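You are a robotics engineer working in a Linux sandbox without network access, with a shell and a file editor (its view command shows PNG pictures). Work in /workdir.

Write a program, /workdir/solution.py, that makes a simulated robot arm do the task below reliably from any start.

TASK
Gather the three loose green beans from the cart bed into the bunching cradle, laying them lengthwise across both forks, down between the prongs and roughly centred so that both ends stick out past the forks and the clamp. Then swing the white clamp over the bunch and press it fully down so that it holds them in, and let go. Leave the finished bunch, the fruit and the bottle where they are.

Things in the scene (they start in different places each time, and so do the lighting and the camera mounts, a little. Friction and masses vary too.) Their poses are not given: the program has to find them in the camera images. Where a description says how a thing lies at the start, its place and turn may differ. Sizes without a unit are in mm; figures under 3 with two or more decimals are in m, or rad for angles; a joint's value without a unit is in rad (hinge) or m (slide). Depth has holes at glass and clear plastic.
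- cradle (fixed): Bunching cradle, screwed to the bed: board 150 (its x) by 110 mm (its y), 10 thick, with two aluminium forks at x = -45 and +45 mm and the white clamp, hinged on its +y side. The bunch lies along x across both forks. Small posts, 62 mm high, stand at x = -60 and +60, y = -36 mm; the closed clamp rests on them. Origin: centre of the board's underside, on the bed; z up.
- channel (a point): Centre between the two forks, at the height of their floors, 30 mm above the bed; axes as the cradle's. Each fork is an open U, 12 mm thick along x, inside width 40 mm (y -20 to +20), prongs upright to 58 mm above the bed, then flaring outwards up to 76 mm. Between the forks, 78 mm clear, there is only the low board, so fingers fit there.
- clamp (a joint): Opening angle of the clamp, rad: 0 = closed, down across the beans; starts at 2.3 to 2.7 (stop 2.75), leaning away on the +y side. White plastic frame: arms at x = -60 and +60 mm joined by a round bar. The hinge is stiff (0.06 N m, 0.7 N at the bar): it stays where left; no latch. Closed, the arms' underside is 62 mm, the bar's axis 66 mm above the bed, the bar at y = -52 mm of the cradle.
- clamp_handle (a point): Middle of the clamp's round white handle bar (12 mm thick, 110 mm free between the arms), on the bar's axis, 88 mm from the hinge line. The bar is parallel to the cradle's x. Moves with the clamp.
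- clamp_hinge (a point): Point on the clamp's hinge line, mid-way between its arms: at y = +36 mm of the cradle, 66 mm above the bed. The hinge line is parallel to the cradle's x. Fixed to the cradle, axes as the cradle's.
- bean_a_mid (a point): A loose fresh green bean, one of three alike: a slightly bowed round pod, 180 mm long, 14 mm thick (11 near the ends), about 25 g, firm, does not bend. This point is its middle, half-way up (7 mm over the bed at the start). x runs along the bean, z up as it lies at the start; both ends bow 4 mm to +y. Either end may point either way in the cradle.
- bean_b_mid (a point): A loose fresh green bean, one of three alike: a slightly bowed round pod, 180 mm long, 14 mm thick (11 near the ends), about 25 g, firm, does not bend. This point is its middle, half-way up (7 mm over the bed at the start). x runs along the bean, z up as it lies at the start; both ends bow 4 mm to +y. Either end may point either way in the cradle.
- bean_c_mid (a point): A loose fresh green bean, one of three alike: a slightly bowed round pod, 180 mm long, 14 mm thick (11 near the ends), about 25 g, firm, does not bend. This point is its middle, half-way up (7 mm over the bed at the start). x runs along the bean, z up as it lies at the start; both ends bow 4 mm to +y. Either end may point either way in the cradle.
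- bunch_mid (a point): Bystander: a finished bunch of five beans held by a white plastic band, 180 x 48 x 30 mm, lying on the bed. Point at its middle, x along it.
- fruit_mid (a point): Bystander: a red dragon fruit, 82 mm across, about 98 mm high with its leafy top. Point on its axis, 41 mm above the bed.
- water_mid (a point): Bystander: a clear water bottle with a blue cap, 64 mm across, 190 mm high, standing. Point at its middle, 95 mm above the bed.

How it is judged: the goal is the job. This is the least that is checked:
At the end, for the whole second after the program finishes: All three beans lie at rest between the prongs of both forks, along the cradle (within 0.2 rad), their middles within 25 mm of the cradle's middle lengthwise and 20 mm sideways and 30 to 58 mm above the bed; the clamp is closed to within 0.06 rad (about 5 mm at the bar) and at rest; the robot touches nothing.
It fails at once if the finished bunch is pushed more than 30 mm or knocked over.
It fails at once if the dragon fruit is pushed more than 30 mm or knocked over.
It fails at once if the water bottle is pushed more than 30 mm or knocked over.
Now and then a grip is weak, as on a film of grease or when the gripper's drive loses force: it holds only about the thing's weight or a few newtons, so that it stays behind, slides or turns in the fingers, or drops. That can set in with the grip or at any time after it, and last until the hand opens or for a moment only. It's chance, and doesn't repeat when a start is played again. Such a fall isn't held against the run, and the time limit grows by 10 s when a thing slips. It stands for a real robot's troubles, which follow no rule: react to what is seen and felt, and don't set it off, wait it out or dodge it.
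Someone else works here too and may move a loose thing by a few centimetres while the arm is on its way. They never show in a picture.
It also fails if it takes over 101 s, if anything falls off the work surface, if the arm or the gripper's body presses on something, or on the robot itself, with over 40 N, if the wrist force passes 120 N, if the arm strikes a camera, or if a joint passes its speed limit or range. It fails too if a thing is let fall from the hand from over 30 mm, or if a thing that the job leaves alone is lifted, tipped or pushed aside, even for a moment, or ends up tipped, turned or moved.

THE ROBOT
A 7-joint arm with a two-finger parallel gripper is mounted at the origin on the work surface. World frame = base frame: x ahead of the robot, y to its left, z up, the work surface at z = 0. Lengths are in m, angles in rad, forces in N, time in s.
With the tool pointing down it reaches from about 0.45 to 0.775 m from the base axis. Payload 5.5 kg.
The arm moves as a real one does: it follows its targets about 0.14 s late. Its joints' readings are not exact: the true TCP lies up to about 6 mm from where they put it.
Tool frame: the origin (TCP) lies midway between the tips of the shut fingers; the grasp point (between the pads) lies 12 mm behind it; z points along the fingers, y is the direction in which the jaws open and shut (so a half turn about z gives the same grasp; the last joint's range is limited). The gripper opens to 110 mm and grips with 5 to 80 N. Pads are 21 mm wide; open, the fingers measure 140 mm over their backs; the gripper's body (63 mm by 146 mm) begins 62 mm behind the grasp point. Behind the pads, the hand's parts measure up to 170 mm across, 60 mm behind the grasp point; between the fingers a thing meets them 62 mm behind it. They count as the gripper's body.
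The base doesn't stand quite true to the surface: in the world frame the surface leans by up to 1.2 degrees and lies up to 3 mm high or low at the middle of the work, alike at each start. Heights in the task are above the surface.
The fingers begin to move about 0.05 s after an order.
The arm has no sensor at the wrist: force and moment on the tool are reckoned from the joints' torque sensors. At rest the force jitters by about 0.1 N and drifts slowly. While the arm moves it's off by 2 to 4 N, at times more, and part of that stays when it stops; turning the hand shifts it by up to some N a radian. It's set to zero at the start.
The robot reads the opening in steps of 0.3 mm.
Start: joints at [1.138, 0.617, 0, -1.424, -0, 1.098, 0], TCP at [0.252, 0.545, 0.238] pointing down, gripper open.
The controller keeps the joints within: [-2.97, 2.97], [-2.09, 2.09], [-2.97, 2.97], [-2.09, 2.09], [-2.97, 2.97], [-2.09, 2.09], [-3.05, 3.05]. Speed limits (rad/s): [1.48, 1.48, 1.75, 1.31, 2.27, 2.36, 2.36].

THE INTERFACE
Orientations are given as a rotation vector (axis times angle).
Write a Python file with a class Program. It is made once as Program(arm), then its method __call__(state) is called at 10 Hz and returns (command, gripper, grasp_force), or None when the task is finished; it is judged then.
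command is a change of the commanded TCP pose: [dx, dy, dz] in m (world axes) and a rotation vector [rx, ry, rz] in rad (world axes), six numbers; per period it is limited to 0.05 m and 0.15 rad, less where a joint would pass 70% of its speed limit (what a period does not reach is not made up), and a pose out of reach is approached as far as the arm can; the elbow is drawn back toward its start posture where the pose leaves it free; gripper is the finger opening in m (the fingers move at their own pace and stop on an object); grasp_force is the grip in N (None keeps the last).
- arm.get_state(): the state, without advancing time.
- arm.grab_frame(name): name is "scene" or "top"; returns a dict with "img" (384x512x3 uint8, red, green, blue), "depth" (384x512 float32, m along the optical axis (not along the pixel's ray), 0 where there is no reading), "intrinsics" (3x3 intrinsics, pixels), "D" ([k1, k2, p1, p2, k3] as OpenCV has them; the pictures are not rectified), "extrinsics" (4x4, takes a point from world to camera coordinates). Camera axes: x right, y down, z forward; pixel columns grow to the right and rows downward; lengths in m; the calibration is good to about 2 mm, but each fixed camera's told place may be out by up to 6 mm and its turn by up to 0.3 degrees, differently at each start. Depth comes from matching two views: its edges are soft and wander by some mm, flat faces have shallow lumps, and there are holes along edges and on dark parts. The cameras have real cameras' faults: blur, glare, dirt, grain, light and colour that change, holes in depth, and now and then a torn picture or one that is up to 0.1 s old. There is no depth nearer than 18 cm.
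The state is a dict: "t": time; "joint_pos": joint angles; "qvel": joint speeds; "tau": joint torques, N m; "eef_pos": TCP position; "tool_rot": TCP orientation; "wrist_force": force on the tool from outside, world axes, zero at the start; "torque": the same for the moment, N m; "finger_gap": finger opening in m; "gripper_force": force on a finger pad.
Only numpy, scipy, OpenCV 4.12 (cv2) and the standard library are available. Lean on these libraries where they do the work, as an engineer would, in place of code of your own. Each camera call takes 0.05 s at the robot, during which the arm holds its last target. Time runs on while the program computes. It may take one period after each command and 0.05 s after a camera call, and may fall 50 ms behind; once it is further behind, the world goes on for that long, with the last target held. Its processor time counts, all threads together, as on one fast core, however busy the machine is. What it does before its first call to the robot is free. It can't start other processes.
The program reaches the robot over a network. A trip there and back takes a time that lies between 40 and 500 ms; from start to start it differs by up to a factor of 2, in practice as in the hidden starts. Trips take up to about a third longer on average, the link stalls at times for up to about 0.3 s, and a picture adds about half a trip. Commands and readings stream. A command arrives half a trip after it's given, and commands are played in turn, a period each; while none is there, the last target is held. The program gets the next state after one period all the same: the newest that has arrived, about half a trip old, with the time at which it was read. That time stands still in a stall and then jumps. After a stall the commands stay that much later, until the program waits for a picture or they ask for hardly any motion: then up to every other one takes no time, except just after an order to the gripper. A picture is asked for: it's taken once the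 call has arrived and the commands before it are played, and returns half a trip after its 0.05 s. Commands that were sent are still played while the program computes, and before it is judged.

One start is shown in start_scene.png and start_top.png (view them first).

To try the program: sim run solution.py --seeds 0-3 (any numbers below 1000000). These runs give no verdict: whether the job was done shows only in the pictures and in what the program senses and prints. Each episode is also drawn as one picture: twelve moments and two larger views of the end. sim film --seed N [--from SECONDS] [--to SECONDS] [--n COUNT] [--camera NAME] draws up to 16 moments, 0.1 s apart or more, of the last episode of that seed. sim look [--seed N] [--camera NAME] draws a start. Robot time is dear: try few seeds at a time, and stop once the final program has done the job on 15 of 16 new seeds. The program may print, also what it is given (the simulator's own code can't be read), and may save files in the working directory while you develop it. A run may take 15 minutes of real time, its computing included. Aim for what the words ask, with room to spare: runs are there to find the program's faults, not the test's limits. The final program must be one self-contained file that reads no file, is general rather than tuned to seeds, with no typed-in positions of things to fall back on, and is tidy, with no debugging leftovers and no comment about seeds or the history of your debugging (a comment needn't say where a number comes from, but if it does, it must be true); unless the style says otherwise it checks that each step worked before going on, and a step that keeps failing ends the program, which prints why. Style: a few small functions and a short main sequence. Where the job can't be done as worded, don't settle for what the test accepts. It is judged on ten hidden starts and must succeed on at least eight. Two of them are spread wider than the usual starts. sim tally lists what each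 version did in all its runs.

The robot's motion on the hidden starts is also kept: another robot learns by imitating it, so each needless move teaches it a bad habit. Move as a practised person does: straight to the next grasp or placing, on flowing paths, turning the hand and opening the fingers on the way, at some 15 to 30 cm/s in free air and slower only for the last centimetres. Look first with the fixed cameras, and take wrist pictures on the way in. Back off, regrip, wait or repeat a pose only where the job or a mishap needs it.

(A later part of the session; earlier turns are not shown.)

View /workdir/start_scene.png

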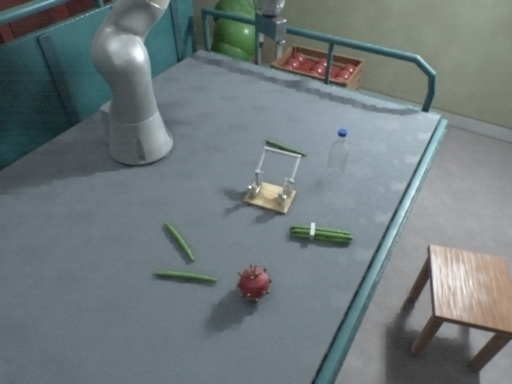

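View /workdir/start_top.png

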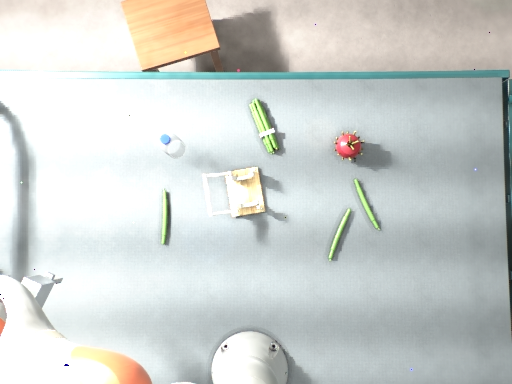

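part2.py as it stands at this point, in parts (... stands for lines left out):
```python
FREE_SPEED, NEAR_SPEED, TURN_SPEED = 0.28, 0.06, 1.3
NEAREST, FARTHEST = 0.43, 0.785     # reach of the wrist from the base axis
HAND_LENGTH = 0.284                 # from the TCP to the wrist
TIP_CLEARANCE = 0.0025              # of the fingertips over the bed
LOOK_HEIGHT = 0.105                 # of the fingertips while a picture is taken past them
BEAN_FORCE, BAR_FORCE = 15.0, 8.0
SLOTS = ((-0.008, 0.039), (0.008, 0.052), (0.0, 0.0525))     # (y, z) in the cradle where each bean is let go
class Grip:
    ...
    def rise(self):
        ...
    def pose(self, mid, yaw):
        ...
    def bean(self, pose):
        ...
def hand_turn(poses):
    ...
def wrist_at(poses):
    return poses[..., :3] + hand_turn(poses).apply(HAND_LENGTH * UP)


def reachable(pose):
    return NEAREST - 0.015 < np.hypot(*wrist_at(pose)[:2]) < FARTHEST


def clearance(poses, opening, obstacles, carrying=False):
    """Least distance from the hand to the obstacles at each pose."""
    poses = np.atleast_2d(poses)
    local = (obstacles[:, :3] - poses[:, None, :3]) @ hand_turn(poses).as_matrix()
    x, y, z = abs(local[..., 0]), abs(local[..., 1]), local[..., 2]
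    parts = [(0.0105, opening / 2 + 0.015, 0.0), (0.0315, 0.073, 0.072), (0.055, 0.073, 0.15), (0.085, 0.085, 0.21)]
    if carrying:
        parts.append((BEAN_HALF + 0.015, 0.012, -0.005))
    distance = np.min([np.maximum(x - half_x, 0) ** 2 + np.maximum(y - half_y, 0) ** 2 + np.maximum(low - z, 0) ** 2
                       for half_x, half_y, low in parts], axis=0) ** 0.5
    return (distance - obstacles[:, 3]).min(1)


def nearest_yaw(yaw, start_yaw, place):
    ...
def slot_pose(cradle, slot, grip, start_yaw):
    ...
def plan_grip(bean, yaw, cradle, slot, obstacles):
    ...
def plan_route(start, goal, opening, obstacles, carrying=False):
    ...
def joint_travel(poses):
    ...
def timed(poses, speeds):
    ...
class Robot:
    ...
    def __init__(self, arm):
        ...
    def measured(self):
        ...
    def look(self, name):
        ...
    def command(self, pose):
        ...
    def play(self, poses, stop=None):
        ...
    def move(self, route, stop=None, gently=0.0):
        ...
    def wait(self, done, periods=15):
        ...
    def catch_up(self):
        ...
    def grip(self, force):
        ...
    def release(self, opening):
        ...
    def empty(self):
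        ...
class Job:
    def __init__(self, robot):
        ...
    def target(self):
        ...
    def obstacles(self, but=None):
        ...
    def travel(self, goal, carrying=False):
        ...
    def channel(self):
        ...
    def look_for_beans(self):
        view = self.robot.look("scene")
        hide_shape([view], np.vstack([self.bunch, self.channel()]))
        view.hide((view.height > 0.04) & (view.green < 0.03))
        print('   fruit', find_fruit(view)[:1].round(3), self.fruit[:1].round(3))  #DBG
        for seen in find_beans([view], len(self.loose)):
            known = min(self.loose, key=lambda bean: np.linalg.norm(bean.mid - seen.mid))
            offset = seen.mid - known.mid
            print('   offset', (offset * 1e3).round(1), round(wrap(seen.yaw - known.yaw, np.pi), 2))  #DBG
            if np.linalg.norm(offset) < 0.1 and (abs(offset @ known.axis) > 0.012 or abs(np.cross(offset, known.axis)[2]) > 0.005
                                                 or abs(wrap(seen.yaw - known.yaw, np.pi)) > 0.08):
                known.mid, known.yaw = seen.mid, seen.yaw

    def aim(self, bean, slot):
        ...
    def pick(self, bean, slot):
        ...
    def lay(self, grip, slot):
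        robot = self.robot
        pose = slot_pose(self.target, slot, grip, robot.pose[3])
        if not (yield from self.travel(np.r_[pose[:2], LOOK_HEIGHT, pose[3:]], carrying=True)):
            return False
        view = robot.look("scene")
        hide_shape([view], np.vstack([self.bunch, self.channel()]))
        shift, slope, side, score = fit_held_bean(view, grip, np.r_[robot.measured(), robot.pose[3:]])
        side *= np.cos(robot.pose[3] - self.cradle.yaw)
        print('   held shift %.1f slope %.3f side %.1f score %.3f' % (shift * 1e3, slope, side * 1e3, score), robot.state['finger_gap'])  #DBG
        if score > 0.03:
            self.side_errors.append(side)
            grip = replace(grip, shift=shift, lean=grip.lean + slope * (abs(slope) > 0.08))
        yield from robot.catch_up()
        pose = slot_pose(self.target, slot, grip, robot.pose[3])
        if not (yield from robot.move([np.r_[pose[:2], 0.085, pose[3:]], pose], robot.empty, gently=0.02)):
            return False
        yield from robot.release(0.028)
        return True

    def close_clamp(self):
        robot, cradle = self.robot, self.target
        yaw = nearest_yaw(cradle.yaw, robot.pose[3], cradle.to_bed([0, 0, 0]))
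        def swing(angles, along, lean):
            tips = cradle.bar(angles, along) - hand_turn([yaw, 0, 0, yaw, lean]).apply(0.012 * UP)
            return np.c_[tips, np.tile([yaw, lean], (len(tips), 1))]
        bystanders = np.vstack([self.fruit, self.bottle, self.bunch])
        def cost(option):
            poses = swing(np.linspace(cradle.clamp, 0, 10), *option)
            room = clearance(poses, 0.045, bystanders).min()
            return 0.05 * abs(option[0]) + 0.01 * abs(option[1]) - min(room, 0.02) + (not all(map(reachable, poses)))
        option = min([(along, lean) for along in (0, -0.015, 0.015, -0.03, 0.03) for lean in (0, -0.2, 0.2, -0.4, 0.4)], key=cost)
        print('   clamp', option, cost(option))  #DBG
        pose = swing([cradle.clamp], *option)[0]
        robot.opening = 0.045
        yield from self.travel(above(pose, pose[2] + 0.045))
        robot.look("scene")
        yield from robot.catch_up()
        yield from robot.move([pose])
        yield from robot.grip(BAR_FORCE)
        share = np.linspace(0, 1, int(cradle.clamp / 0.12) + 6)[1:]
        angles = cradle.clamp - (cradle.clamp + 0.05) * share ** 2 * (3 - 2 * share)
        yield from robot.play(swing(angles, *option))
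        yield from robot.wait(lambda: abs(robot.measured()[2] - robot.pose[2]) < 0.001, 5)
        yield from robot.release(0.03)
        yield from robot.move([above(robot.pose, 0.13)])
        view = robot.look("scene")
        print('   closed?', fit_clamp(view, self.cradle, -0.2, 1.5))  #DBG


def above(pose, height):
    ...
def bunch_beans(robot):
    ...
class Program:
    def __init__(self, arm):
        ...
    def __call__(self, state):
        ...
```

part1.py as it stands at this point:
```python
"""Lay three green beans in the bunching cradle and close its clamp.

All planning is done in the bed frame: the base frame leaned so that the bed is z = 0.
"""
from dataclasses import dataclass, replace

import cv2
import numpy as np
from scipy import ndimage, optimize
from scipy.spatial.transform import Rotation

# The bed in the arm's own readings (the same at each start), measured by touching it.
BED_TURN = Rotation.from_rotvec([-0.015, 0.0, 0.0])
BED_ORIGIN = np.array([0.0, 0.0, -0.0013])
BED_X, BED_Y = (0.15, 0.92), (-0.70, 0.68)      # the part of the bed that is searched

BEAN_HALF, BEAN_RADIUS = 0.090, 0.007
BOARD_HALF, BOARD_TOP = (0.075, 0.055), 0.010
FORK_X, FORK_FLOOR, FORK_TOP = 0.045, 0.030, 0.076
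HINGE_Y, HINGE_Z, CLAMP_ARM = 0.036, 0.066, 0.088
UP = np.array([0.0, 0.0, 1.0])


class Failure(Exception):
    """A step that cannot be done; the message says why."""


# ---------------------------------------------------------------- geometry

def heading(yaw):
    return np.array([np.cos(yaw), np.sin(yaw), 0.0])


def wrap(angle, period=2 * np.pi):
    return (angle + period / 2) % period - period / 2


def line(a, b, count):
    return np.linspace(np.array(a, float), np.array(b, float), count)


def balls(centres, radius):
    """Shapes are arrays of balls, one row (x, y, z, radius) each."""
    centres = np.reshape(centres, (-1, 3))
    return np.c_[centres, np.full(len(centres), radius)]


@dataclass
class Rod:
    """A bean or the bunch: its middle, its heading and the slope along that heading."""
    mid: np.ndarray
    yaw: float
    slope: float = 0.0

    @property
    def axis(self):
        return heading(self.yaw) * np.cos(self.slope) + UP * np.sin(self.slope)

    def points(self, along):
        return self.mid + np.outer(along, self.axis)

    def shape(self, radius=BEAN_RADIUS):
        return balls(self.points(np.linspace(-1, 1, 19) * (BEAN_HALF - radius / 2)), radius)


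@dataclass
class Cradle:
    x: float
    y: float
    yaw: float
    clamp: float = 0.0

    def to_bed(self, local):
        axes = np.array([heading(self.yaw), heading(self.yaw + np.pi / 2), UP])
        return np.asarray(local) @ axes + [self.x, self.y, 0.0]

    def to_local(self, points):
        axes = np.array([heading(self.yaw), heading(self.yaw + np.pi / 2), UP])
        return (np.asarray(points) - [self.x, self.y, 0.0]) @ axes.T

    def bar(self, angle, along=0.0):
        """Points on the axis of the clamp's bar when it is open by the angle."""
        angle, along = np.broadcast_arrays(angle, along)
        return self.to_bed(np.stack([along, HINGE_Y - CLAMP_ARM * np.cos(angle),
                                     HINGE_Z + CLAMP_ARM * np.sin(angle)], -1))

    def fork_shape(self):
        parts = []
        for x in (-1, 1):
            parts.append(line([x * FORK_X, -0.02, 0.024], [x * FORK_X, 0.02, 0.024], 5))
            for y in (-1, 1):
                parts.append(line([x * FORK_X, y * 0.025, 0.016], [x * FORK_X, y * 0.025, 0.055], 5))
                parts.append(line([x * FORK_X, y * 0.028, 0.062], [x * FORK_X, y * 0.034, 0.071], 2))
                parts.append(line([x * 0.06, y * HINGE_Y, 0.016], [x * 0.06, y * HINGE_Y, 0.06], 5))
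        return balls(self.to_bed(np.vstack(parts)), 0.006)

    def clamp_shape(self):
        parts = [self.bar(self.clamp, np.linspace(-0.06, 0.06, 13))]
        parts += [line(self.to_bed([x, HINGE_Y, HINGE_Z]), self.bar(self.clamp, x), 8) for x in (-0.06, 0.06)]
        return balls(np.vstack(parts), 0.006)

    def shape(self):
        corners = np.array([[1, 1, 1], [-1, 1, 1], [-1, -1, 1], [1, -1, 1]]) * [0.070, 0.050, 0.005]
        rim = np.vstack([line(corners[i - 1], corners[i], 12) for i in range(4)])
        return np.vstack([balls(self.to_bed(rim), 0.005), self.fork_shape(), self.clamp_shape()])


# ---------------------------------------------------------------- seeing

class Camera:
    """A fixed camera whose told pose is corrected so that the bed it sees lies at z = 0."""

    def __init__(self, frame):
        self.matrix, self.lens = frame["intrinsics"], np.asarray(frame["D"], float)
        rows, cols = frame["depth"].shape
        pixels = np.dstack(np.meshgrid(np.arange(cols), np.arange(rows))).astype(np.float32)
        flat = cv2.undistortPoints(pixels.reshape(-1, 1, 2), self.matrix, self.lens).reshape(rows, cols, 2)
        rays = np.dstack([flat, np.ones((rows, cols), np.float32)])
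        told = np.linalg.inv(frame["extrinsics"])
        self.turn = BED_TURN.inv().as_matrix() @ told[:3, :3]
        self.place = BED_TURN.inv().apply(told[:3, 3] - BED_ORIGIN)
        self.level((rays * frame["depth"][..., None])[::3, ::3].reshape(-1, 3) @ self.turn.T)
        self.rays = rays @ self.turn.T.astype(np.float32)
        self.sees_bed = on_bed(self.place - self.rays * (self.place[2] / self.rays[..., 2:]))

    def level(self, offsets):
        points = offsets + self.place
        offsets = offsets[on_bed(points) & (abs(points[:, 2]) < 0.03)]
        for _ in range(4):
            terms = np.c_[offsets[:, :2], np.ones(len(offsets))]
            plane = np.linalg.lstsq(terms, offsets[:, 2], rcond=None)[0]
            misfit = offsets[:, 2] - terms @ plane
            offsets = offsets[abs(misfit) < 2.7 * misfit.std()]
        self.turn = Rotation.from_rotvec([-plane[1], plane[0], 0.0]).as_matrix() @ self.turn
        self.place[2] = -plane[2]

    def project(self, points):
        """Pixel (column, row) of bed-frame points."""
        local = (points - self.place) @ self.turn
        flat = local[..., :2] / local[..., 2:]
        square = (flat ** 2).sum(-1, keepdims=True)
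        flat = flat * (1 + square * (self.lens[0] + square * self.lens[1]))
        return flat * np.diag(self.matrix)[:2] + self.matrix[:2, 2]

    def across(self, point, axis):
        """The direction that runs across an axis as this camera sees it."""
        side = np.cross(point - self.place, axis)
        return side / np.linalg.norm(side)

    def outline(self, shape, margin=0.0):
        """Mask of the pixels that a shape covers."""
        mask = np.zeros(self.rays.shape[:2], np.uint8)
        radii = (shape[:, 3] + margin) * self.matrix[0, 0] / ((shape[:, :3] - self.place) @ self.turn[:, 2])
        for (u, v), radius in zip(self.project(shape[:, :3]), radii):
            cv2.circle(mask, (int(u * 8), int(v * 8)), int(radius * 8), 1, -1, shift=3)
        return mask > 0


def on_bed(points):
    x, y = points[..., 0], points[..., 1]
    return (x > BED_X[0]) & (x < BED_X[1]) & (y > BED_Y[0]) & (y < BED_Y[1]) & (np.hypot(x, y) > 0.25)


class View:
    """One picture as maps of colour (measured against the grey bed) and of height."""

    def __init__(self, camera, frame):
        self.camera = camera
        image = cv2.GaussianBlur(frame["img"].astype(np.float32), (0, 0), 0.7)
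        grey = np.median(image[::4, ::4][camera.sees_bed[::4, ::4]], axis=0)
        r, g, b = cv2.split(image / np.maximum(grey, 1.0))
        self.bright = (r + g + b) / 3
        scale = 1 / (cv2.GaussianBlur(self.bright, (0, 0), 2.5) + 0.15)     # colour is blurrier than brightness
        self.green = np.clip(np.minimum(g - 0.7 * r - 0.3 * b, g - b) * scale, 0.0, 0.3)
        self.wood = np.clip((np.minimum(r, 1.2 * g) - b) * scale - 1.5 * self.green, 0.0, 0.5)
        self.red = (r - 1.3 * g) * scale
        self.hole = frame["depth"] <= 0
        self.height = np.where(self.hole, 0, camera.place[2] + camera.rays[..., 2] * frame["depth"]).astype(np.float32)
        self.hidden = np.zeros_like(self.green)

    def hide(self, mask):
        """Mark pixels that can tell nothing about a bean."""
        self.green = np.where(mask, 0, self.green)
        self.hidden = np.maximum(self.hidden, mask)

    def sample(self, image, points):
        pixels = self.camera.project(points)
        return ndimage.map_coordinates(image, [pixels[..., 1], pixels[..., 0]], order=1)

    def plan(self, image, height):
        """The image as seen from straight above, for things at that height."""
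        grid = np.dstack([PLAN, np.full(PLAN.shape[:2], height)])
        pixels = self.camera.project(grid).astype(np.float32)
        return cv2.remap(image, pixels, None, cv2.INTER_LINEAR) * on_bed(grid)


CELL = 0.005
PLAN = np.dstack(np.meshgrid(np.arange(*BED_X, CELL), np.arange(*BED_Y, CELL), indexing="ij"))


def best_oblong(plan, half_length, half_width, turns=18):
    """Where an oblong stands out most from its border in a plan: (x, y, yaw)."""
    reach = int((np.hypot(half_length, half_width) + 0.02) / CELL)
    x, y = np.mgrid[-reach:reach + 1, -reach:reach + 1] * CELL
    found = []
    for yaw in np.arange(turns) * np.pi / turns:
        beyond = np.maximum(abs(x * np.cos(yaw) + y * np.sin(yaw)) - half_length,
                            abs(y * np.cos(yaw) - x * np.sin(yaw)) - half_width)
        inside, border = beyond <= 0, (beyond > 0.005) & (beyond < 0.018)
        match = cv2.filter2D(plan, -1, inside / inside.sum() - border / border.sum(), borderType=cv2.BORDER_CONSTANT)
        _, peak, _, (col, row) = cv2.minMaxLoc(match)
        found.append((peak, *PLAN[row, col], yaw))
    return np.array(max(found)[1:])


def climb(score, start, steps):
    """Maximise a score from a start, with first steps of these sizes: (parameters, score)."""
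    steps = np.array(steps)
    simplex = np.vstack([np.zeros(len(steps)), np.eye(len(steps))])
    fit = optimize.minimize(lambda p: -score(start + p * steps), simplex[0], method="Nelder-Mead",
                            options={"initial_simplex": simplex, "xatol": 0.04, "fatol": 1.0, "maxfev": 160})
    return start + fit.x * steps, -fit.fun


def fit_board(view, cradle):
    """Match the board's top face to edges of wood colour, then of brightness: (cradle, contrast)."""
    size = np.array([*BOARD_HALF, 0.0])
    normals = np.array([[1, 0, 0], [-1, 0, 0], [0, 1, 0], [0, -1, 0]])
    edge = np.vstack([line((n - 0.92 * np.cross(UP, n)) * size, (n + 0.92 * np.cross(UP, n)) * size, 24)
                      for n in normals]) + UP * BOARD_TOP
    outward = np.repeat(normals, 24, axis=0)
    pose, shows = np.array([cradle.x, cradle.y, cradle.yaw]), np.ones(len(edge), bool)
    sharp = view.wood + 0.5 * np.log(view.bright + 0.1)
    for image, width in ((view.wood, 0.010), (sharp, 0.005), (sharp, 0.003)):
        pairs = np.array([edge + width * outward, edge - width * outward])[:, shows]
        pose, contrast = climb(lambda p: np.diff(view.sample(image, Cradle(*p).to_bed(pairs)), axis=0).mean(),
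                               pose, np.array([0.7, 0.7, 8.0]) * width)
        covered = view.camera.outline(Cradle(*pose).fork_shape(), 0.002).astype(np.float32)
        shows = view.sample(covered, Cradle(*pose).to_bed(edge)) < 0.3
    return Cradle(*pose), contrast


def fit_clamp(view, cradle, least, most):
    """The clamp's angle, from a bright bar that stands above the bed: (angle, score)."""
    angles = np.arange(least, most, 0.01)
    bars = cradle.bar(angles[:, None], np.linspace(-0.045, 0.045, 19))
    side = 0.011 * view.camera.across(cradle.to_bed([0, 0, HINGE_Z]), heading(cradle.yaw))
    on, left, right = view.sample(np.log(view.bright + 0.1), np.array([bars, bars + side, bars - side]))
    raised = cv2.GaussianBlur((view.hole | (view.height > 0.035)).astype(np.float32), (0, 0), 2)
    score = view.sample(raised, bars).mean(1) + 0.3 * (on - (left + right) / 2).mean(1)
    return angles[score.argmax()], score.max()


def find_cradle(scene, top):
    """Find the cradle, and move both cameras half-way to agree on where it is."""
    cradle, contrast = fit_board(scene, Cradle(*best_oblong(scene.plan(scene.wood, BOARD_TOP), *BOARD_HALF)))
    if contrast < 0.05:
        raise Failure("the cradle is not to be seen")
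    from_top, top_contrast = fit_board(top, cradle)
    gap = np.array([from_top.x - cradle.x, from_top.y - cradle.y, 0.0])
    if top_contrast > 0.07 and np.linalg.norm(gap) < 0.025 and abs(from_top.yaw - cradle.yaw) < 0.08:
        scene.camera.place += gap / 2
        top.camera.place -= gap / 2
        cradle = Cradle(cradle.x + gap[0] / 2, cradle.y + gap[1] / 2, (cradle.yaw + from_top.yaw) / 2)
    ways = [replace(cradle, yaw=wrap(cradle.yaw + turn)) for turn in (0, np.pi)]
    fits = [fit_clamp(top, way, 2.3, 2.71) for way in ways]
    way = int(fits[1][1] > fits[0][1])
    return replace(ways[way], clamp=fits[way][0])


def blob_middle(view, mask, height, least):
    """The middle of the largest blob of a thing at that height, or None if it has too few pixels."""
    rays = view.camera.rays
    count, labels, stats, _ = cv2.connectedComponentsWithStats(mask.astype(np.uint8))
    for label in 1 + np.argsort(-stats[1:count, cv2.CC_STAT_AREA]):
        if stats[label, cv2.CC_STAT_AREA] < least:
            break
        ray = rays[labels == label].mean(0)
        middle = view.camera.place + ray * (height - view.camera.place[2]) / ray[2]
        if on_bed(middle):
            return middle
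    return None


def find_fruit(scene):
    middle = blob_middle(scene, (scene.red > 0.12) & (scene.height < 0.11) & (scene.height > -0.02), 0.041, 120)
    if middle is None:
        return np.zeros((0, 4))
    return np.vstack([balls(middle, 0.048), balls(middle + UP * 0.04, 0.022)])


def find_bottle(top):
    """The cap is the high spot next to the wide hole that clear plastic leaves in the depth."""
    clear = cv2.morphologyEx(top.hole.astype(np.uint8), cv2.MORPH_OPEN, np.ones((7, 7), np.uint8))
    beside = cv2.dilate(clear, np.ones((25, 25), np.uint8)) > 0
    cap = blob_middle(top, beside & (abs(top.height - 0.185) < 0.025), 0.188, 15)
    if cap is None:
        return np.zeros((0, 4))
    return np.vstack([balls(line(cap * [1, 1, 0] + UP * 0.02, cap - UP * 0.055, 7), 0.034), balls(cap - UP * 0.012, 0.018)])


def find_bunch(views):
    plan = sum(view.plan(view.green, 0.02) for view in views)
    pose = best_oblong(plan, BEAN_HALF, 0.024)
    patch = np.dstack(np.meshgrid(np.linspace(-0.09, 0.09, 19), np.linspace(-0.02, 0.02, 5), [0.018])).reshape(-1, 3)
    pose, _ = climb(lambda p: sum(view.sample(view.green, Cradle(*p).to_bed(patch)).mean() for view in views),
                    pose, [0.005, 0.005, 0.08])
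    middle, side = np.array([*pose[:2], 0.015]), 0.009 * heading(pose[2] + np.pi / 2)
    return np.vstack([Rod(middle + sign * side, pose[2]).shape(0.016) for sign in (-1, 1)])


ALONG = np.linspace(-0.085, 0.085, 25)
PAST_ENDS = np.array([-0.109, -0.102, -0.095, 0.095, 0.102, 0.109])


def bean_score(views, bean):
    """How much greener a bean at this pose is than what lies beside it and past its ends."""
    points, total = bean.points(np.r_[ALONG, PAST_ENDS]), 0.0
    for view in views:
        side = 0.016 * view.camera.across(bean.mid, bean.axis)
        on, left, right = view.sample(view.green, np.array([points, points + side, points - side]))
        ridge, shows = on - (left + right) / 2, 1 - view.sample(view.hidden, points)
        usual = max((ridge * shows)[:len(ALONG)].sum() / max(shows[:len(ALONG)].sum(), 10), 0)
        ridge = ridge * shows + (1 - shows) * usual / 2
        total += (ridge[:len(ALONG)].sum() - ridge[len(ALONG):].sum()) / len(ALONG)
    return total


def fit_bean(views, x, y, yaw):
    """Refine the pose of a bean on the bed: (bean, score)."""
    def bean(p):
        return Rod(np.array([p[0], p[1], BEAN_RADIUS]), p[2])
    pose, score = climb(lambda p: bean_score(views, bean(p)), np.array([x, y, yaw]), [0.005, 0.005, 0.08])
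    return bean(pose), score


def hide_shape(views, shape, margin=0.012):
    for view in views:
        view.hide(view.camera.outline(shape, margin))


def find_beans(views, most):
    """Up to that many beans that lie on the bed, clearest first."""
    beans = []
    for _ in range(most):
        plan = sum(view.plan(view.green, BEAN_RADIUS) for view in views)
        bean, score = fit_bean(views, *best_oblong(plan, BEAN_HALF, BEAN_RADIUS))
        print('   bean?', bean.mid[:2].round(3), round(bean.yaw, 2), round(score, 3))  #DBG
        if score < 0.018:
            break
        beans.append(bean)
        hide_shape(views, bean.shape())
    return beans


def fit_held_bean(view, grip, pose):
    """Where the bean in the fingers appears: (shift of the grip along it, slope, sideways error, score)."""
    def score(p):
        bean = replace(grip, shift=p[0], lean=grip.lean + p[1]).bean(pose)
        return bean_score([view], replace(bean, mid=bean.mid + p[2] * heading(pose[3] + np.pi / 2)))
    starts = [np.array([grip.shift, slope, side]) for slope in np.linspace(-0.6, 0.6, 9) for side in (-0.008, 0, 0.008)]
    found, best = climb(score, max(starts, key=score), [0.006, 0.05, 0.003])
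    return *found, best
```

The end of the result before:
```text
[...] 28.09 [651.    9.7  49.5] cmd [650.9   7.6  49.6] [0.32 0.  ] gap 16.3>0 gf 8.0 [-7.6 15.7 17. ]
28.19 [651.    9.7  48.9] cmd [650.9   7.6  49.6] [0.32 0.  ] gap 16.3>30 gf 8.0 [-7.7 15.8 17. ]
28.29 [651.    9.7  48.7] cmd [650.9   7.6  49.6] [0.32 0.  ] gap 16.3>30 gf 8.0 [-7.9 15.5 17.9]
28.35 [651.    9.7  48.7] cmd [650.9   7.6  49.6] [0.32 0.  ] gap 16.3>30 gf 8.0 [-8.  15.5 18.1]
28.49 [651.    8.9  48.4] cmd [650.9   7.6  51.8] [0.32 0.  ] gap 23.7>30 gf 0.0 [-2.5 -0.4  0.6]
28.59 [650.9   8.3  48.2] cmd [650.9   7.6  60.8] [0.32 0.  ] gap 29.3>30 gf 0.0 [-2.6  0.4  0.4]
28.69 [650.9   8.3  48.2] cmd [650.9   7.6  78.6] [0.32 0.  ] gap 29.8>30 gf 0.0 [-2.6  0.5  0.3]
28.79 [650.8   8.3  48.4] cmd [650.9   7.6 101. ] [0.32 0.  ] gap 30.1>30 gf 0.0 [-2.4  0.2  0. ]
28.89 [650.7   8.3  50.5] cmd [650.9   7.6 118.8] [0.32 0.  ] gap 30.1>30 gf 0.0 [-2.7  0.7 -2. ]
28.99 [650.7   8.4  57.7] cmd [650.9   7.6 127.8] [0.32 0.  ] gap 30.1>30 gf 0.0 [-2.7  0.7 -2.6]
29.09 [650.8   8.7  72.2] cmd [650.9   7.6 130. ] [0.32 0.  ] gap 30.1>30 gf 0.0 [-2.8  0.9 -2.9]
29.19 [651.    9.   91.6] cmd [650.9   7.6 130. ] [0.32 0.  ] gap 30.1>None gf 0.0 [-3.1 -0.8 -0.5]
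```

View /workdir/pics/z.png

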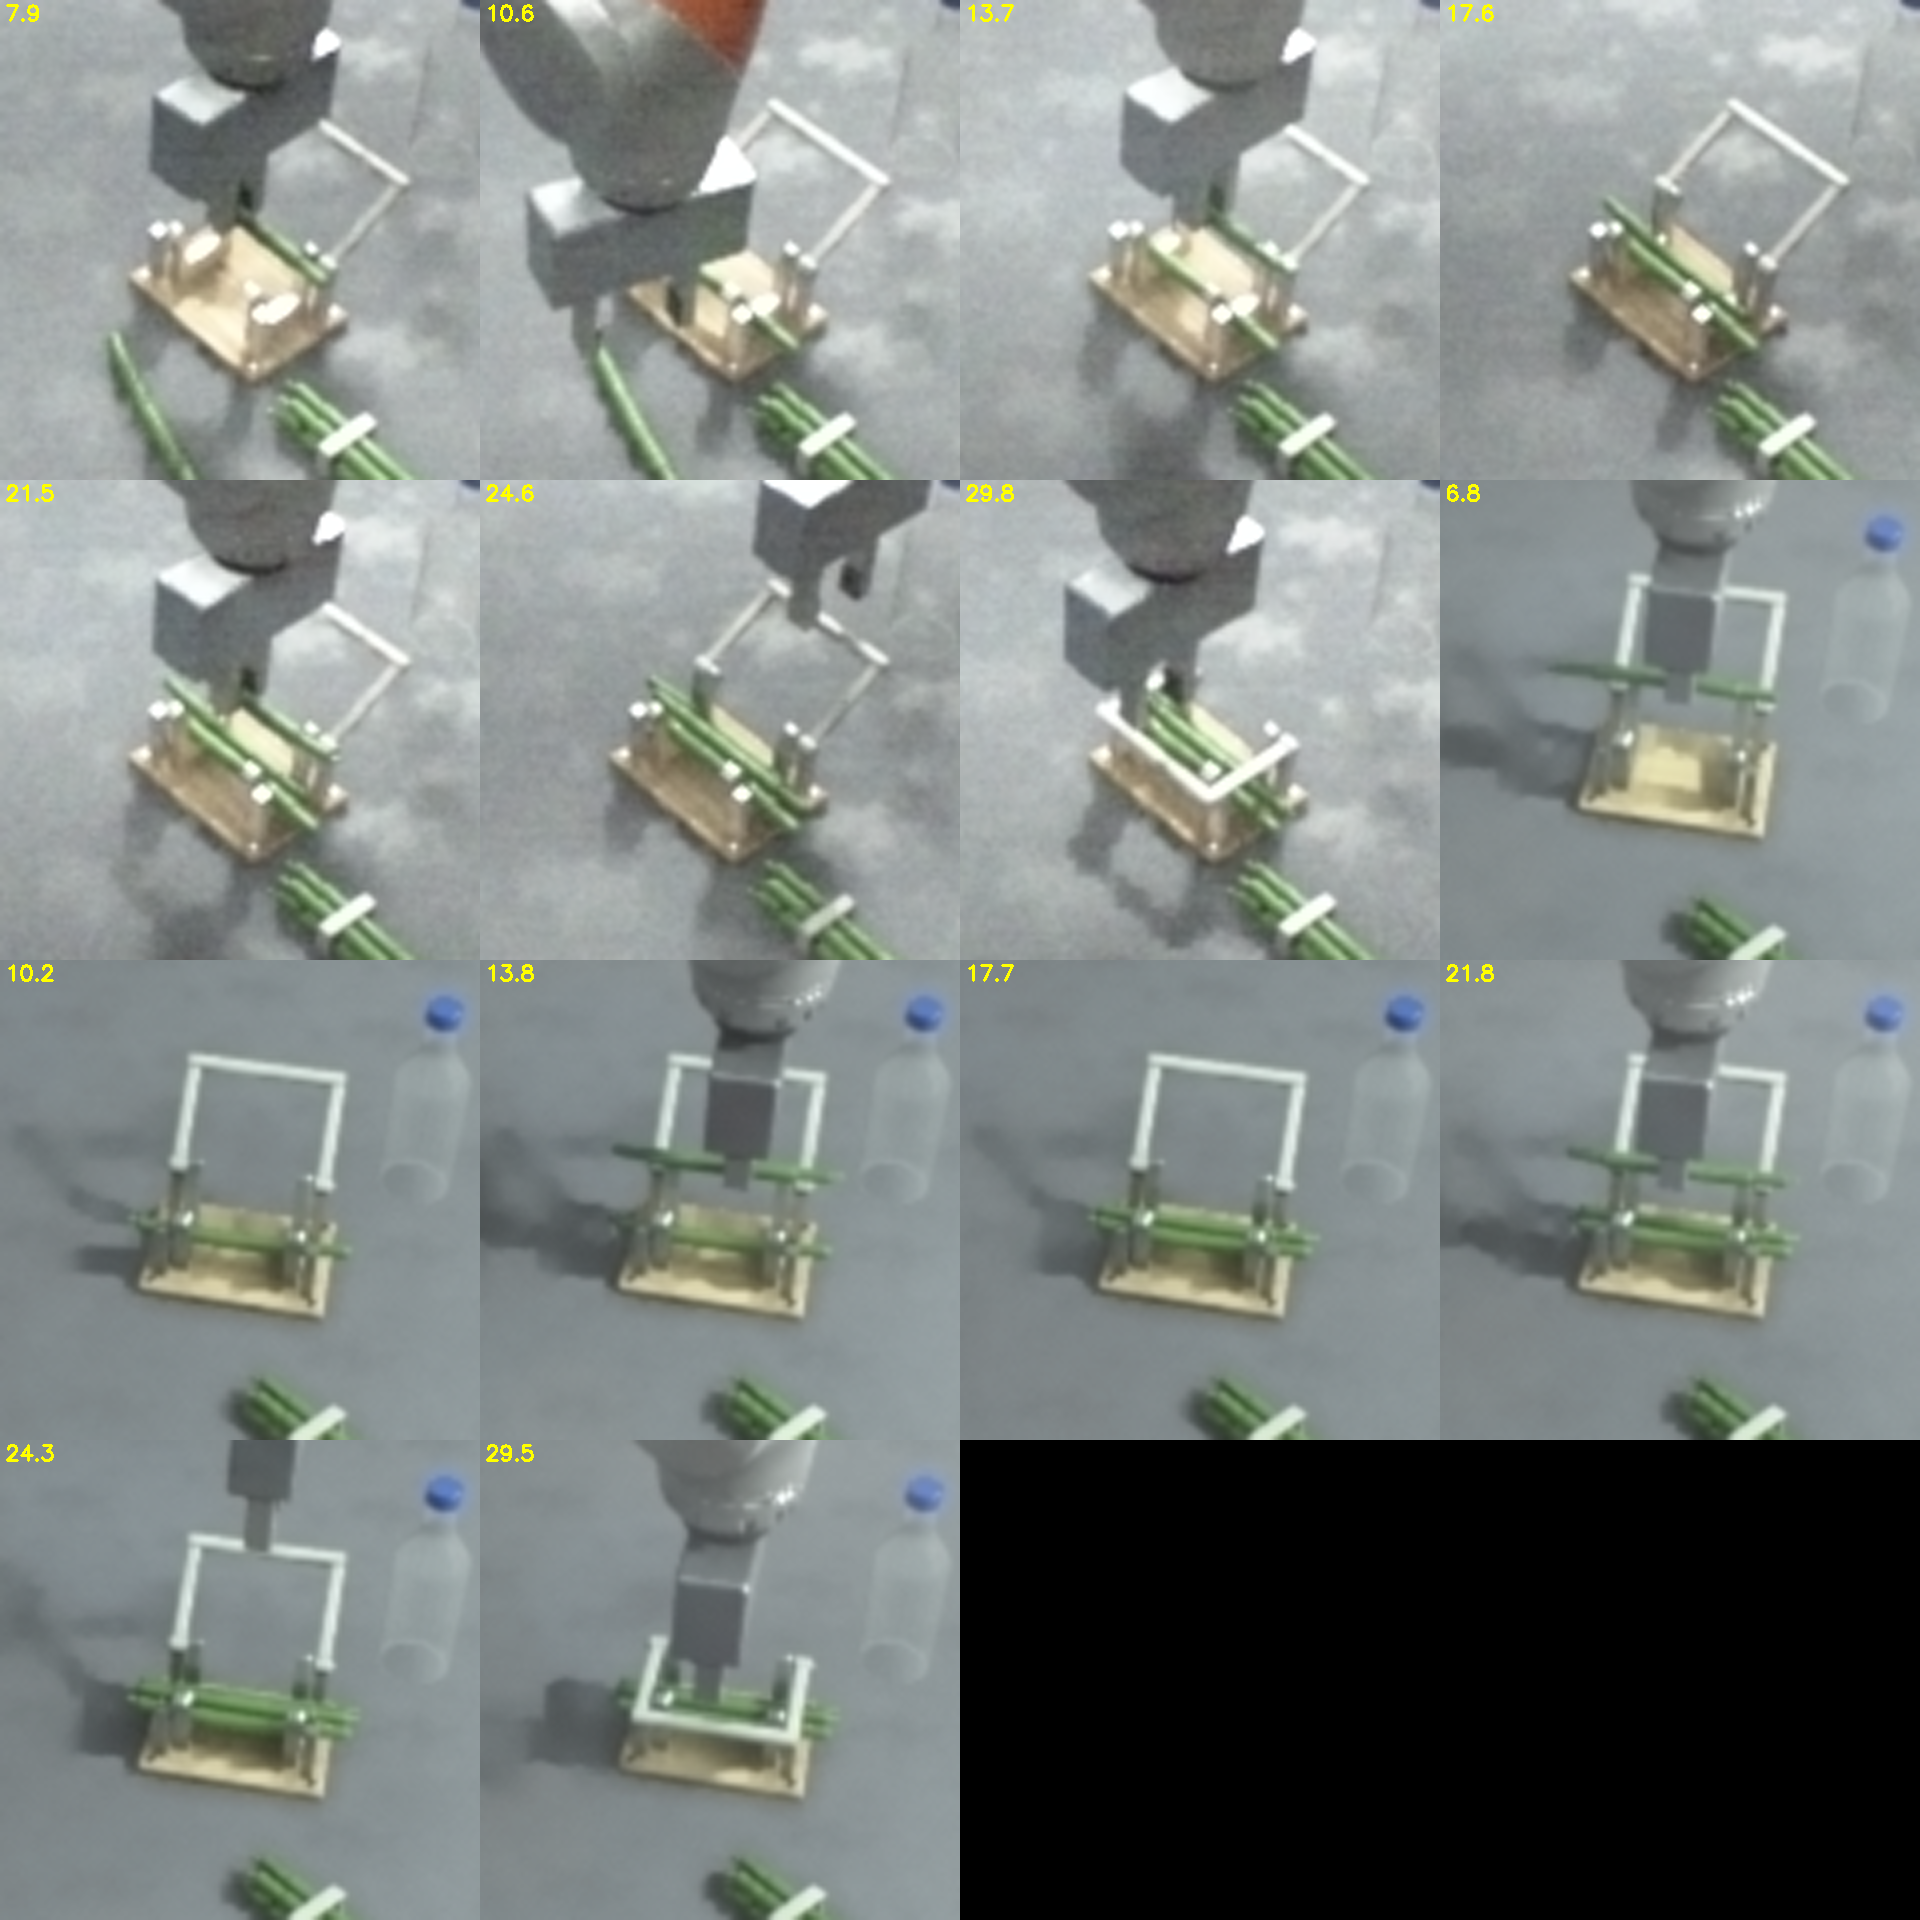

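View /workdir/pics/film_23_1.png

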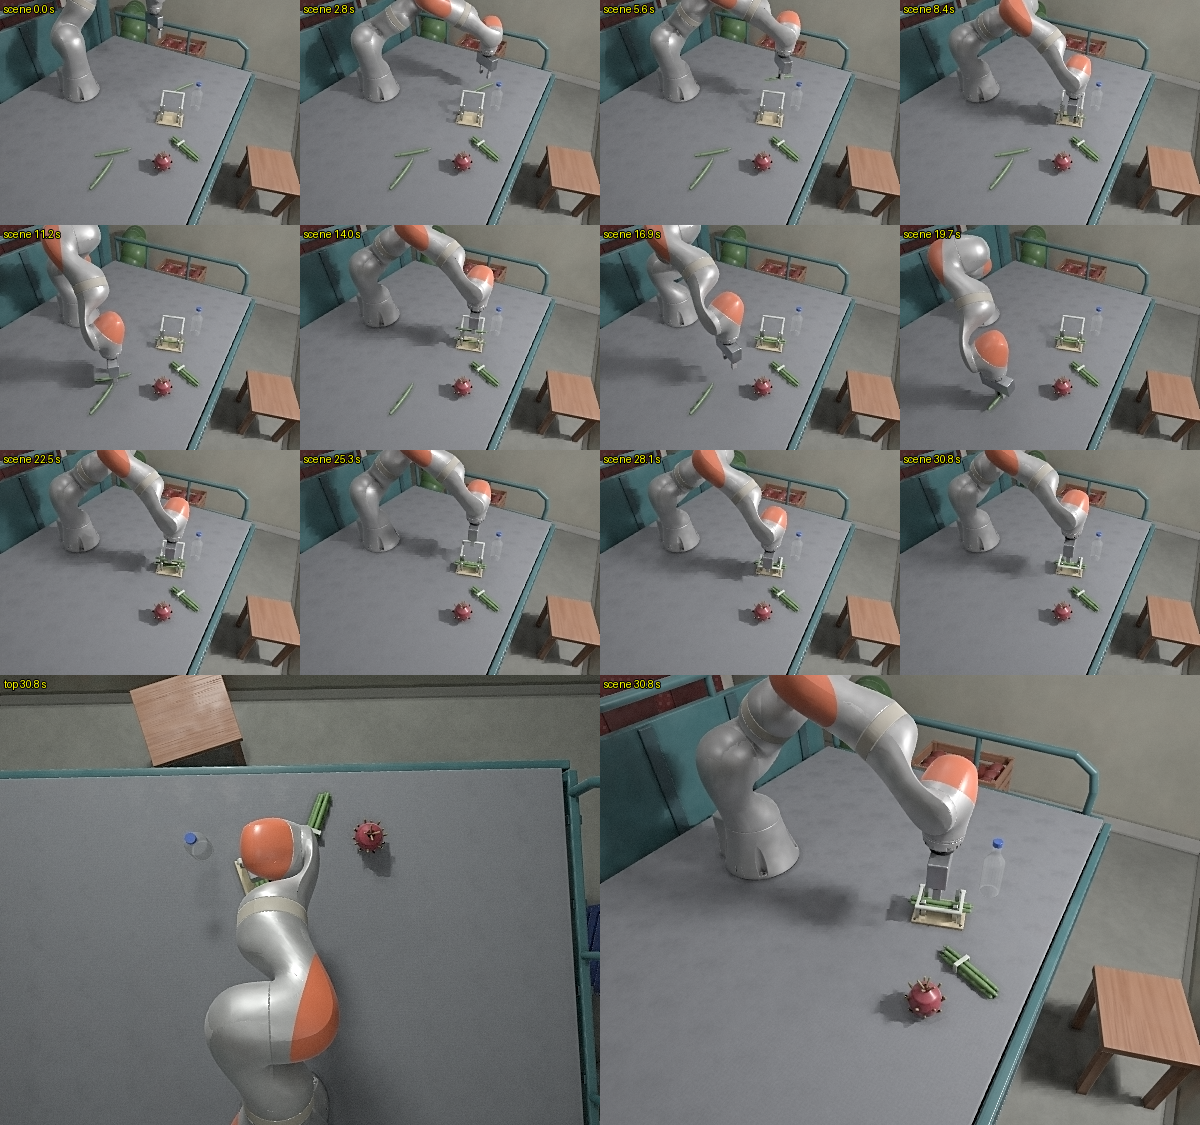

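```bash
cd /workdir; python3 - <<'E'
s=open('part2.py').read()
def R(a,b):
    global s
    assert a in s,a
    s=s.replace(a,b)
R('''def clearance(poses, opening, obstacles, carrying=False):
''','''def hand_boxes(opening):
    """Fingers, body, flange and wrist as boxes about the hand's axis: (half x, half y, from z, to z)."""
    return [(0.0105, opening / 2 + 0.015, 0.0, 0.072), (0.0315, 0.073, 0.072, 0.15),
            (0.055, 0.073, 0.15, 0.21), (0.085, 0.085, 0.21, 0.35)]


def hide_hand(view, pose, opening):
    mask = np.zeros(view.green.shape, np.uint8)
    for half_x, half_y, low, high in hand_boxes(opening):
        corners = [[x, y, z] for x in (-half_x, half_x) for y in (-half_y, half_y) for z in (low, high)]
        pixels = view.camera.project(pose[:3] + hand_turn(pose).apply(corners))
        cv2.fillConvexPoly(mask, cv2.convexHull(pixels.round().astype(np.int32)), 1)
    view.hide(cv2.dilate(mask, np.ones((5, 5), np.uint8)) > 0)


def clearance(poses, opening, obstacles, carrying=False):
''')
R('''    parts = [(0.0105, opening / 2 + 0.015, 0.0), (0.0315, 0.073, 0.072), (0.055, 0.073, 0.15), (0.085, 0.085, 0.21)]
    if carrying:
        parts.append((BEAN_HALF + 0.015, 0.012, -0.005))
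''','''    parts = hand_boxes(opening) + [(BEAN_HALF + 0.015, 0.012, -0.005, 0.01)] * carrying
''')
R("for half_x, half_y, low in parts]","for half_x, half_y, low, _ in parts]")
R('''        view = self.robot.look("scene")
        hide_shape([view], np.vstack([self.bunch, self.channel()]))
        view.hide((view.height > 0.04) & (view.green < 0.03))
''','''        view = self.robot.look("scene")
        hide_shape([view], np.vstack([self.bunch, self.channel()]))
        hide_shape([view], np.vstack([self.cradle.fork_shape(), self.cradle.clamp_shape(), self.fruit]), 0.007)
        hide_hand(view, self.robot.pose, self.robot.opening)
        view.hide((view.height > 0.15))
''')
R('''        view = robot.look("scene")
        hide_shape([view], np.vstack([self.bunch, self.channel()]))
        shift''','''        yield from robot.wait(lambda: np.linalg.norm(robot.measured() - robot.pose[:3]) < 0.005, 5)
        view = robot.look("scene")
        hide_shape([view], np.vstack([self.bunch, self.channel()]), 0.006)
        hide_hand(view, robot.pose, 0.014)
        shift''')
R("apply(0.012 * UP)","apply(0.017 * UP)")
R('''        share = np.linspace(0, 1, int(cradle.clamp / 0.12) + 6)[1:]
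        angles = cradle.clamp - (cradle.clamp + 0.05) * share ** 2 * (3 - 2 * share)
        yield from robot.play(swing(angles, *option))
        yield from robot.wait(lambda: abs(robot.measured()[2] - robot.pose[2]) < 0.001, 5)
''','''        print('   bar gap', robot.state['finger_gap'], (robot.state['wrist_force'] - rest).round(1))  #DBG
        share = np.linspace(0, 1, int(cradle.clamp / 0.12) + 6)[1:]
        angles = cradle.clamp - (cradle.clamp + 0.14) * share ** 2 * (3 - 2 * share)
        poses = swing(np.maximum(angles, 0), *option)
        poses[:, 2] += np.minimum(angles, 0) * CLAMP_ARM
        yield from robot.play(poses)
        yield from robot.wait(lambda: robot.state["wrist_force"][2] - rest[2] > 6, 4)
        f = cradle.to_local(robot.state['wrist_force'] - rest + [cradle.x, cradle.y, 0])  #DBG
        print('   pressed', robot.state['finger_gap'], f.round(1), 'TRUE side %.1f' % (1e3 * np.mean(self.side_errors or [0]) - np.sign(f[1]) * (robot.state['finger_gap'] - .0117) * 500 - f[1] / 12), 'used %.1f' % (1e3 * np.mean(self.side_errors or [0])))  #DBG
''')
R('''        yield from robot.move([pose])
''','''        rest = robot.state["wrist_force"]
        yield from robot.move([pose])
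''')
R("        print('   fruit', find_fruit(view)[:1].round(3), self.fruit[:1].round(3))  #DBG\n","        print('   fruit moved', ((find_fruit(view)[:1] - self.fruit[:1])[:, :2] * 1e3).round())  #DBG\n")
open('part2.py','w').write(s)
s=open('part1.py').read()
R("heading(pose[3] + np.pi / 2)))\n","heading(pose[3] + np.pi / 2))) - 0.03 * abs(p[1])\n")
open('part1.py','w').write(s)
E
cat part1.py part2.py logtail.py > dev.py; sim run dev.py --seeds 2-9 > out.txt; grep -v -e 'bean?' -e ' lag' -e ' look' -e drawn out.txt | grep -v -E 'offset \[ *-?[0-3]\.[0-9]? +-?[0-3]\.|fruit moved \[\[ *-?[0-3]\. +-?[0-3]\.' | uniq
```

```text
seed 2: ran (29.74 s, 0.77 s of it while the program computed)
  peaks (forces smoothed over 0.04 s; joint_speed as a share of its limit): {'wrist_N': 24.52, 'joint_speed': 0.49}; upsets: ['bean_a was moved 19 mm at 10.4 s']
  printed:
    /workdir/log/run_1777672568.pkl
    Cradle(x=np.float64(0.6199751525464323), y=np.float64(-0.004705207668815262), yaw=np.float64(-0.2852281601004698), clamp=np.float64(2.529999999999995))
       Grip(shift=0, lean=0, opening=0.06) room 0.464
       held shift -6.7 slope 0.006 side -1.9 score 0.054 0.013515000000000001
       Grip(shift=0, lean=0, opening=0.06) room 0.020
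       offset [16.5 -9.7  0. ] 0.0
       offset [ 24.2 -17.9   0. ] 0.01
       Grip(shift=0, lean=0, opening=0.06) room 0.032
       held shift 7.0 slope -0.000 side -6.7 score 0.028 0.013515000000000001
       Grip(shift=0, lean=0, opening=0.06) room 0.105
       offset [ 8.2 -4.7  0. ] 0.02
       Grip(shift=0, lean=0, opening=0.06) room 0.105
       held shift -7.1 slope 0.001 side -5.0 score 0.062 0.013515000000000001
       clamp (0, 0) -0.02
       bar gap 0.016575 [ 3.3 15.5 11. ]
       pressed 0.015045000000000001 [ 0.5 15.8 17.2] TRUE side -6.5 used -3.5
       closed? (np.float64(0.10000000000000026), np.float32(1.1398394))
seed 3: ran (28.96 s, 0.78 s of it while the program computed)
  peaks (forces smoothed over 0.04 s; joint_speed as a share of its limit): {'wrist_N': 20.51, 'joint_speed': 0.47}; upsets: ['bean_a was moved 25 mm at 9.8 s']
  printed:
    /workdir/log/run_1777706801.pkl
    Cradle(x=np.float64(0.5460335800010773), y=np.float64(0.006720619990093603), yaw=np.float64(0.060720450680125104), clamp=np.float64(2.339999999999999))
       Grip(shift=0, lean=0, opening=0.06) room 0.428
       held shift 1.4 slope 0.001 side -2.5 score 0.046 0.013515000000000001
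       Grip(shift=0, lean=0, opening=0.06) room 0.050
       offset [-12.   21.9   0. ] 0.0
       Grip(shift=0, lean=0, opening=0.06) room 0.050
       held shift 6.5 slope -0.001 side -8.3 score 0.041 0.013515000000000001
       Grip(shift=0, lean=0, opening=0.06) room 0.082
       held shift 0.2 slope -0.002 side -8.5 score 0.044 0.013515000000000001
       clamp (0, 0) -0.02
       bar gap 0.01173 [-2.6  1.6  2.5]
       pressed 0.01173 [ -1.  -13.3  15. ] TRUE side -5.3 used -6.4
       closed? (np.float64(0.07000000000000023), np.float32(1.144179))
seed 4: ran (29.86 s, 0.77 s of it while the program computed)
  peaks (forces smoothed over 0.04 s; joint_speed as a share of its limit): {'wrist_N': 33.24, 'joint_speed': 0.29}
  printed:
    /workdir/log/run_1777693675.pkl
    Cradle(x=np.float64(0.6478725993559529), y=np.float64(-0.11951242716645985), yaw=np.float64(-0.29626427919792775), clamp=np.float64(2.569999999999994))
       Grip(shift=0, lean=0, opening=0.06) room 0.101
       offset [-3.9 -4.9  0. ] 0.0
       Grip(shift=0, lean=0, opening=0.06) room 0.101
       held shift 2.2 slope -0.000 side 4.8 score 0.046 0.013515000000000001
       Grip(shift=0, lean=0, opening=0.06) room 0.062
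       held shift 1.8 slope 0.001 side -0.5 score 0.057 0.013515000000000001
       Grip(shift=0, lean=0, opening=0.06) room 0.455
       offset [0.9 4.5 0. ] -0.02
       Grip(shift=0, lean=0, opening=0.06) room 0.455
       held shift 2.1 slope 0.027 side -1.5 score 0.056 0.013515000000000001
       clamp (0, 0) -0.02
       bar gap 0.02193 [ 0.4 16.1 10.5]
       pressed 0.02346 [ 0.3 16.8 16.9] TRUE side -6.3 used 0.9
       closed? (np.float64(0.09000000000000025), np.float32(1.0602931))
seed 5: ran (14.24 s, 0.72 s of it while the program computed)
  peaks (forces smoothed over 0.04 s; joint_speed as a share of its limit): {'wrist_N': 2.66, 'joint_speed': 0.48}
  printed:
    /workdir/log/run_1777688940.pkl
    Cradle(x=np.float64(0.6534240324884485), y=np.float64(-0.044023713372138354), yaw=np.float64(-0.14938103705601868), clamp=np.float64(2.3599999999999985))
       Grip(shift=0, lean=0, opening=0.06) room 0.455
       offset [-5.9 -1.4  0. ] -0.01
       Grip(shift=0, lean=0, opening=0.06) room 0.455
       held shift 3.8 slope 0.000 side -3.0 score 0.067 0.013515000000000001
       Grip(shift=0, lean=0, opening=0.06) room 0.070
    Stopped: dropped
seed 6: ran (33.39 s, 0.74 s of it while the program computed)
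  peaks (forces smoothed over 0.04 s; joint_speed as a share of its limit): {'wrist_N': 24.5, 'joint_speed': 0.55}
  printed:
    /workdir/log/run_1791989336.pkl
    Cradle(x=np.float64(0.4877096188690594), y=np.float64(0.043468946538363334), yaw=np.float64(-0.08651695284987682), clamp=np.float64(2.709999999999991))
       Grip(shift=0, lean=0.4, opening=0.06) room -0.007
       held shift 5.6 slope 0.001 side 6.0 score 0.031 0.013260000000000001
       Grip(shift=0, lean=0, opening=0.06) room 0.102
       held shift 0.9 slope -0.001 side 1.4 score 0.026 0.013770000000000001
       Grip(shift=0, lean=0, opening=0.06) room 0.110
       fruit moved [[-2.  4.]]
       Grip(shift=0, lean=0, opening=0.06) room 0.110
       held shift -1.0 slope -0.001 side 1.0 score 0.034 0.013515000000000001
       clamp (0, 0) -0.02
       bar gap 0.01938 [-2.2 15.7  9. ]
       pressed 0.01887 [ 0.1 17.5 18.9] TRUE side -1.5 used 3.5
       closed? (np.float64(0.10000000000000026), np.float32(1.1122227))
seed 7: ran (32.02 s, 0.73 s of it while the program computed)
  peaks (forces smoothed over 0.04 s; joint_speed as a share of its limit): {'wrist_N': 22.93, 'joint_speed': 0.39}
  printed:
    /workdir/log/run_1798080915.pkl
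    Cradle(x=np.float64(0.5624814727204741), y=np.float64(0.11120794744224524), yaw=np.float64(-0.19016234373179586), clamp=np.float64(2.429999999999997))
       Grip(shift=0, lean=0, opening=0.06) room 0.101
       offset [-4.2 -0.1  0. ] -0.02
       Grip(shift=0, lean=0, opening=0.06) room 0.101
       held shift 3.5 slope -0.000 side -0.9 score 0.020 0.013515000000000001
       Grip(shift=-0.01, lean=0, opening=0.06) room 0.019
       offset [-4.2  1.6  0. ] -0.01
       offset [ 5.3 -3.8  0. ] 0.05
       Grip(shift=-0.01, lean=0, opening=0.06) room 0.019
       held shift -8.1 slope -0.000 side -5.0 score 0.025 0.013515000000000001
       Grip(shift=0, lean=0, opening=0.06) room 0.448
       offset [ 9.5 -9.1  0. ] -0.01
       Grip(shift=0, lean=0, opening=0.06) room 0.461
       held shift 7.7 slope -0.006 side -8.5 score 0.019 0.013515000000000001
       clamp (0, 0) -0.02
       bar gap 0.02193 [-2.6 18.2 11.6]
       pressed 0.022695 [-2.  17.3 13.4] TRUE side -6.9 used 0.0
       closed? (np.float64(0.10000000000000026), np.float32(1.0788653))
seed 8: ran (13.69 s, 0.72 s of it while the program computed)
  peaks (forces smoothed over 0.04 s; joint_speed as a share of its limit): {'wrist_N': 2.81, 'joint_speed': 0.37}; upsets: ['bean_a was moved 16 mm at 1.6 s']
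  printed:
    /workdir/log/run_1798747686.pkl
    Cradle(x=np.float64(0.5613583965347648), y=np.float64(0.02838254836447167), yaw=np.float64(0.202775131994561), clamp=np.float64(2.6999999999999913))
       Grip(shift=0, lean=0, opening=0.06) room 0.437
       offset [ 8.3 11.1  0. ] 0.0
       Grip(shift=0, lean=0, opening=0.06) room 0.450
       held shift 0.3 slope -0.000 side -0.2 score 0.044 0.013515000000000001
       Grip(shift=0, lean=0, opening=0.06) room 0.024
    Stopped: dropped
seed 9: ran (31.04 s, 0.8 s of it while the program computed)
  peaks (forces smoothed over 0.04 s; joint_speed as a share of its limit): {'wrist_N': 24.36, 'joint_speed': 0.42}; upsets: ['bean_a was moved 22 mm at 9.5 s']
  printed:
    /workdir/log/run_1798720393.pkl
    Cradle(x=np.float64(0.6510320718437068), y=np.float64(-0.07441339371454056), yaw=np.float64(0.19306133486168608), clamp=np.float64(2.579999999999994))
       Grip(shift=0, lean=0, opening=0.06) room 0.506
       held shift 2.8 slope 0.003 side -3.2 score 0.060 0.013515000000000001
       Grip(shift=0, lean=0, opening=0.06) room 0.098
       offset [-17.5  -8.6   0. ] 0.01
       Grip(shift=0, lean=0, opening=0.06) room 0.118
       held shift 3.0 slope 0.000 side -1.4 score 0.055 0.013515000000000001
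       Grip(shift=0, lean=0, opening=0.06) room 0.447
       held shift -4.6 slope 0.002 side -4.7 score 0.062 0.013515000000000001
       clamp (0, 0) -0.02
       bar gap 0.012495000000000001 [-6.5 14.3  8.9]
       pressed 0.01173 [-1.1  9.2 16.8] TRUE side -3.9 used -3.1
       closed? (np.float64(0.08000000000000024), np.float32(1.1214653))
8 run
```

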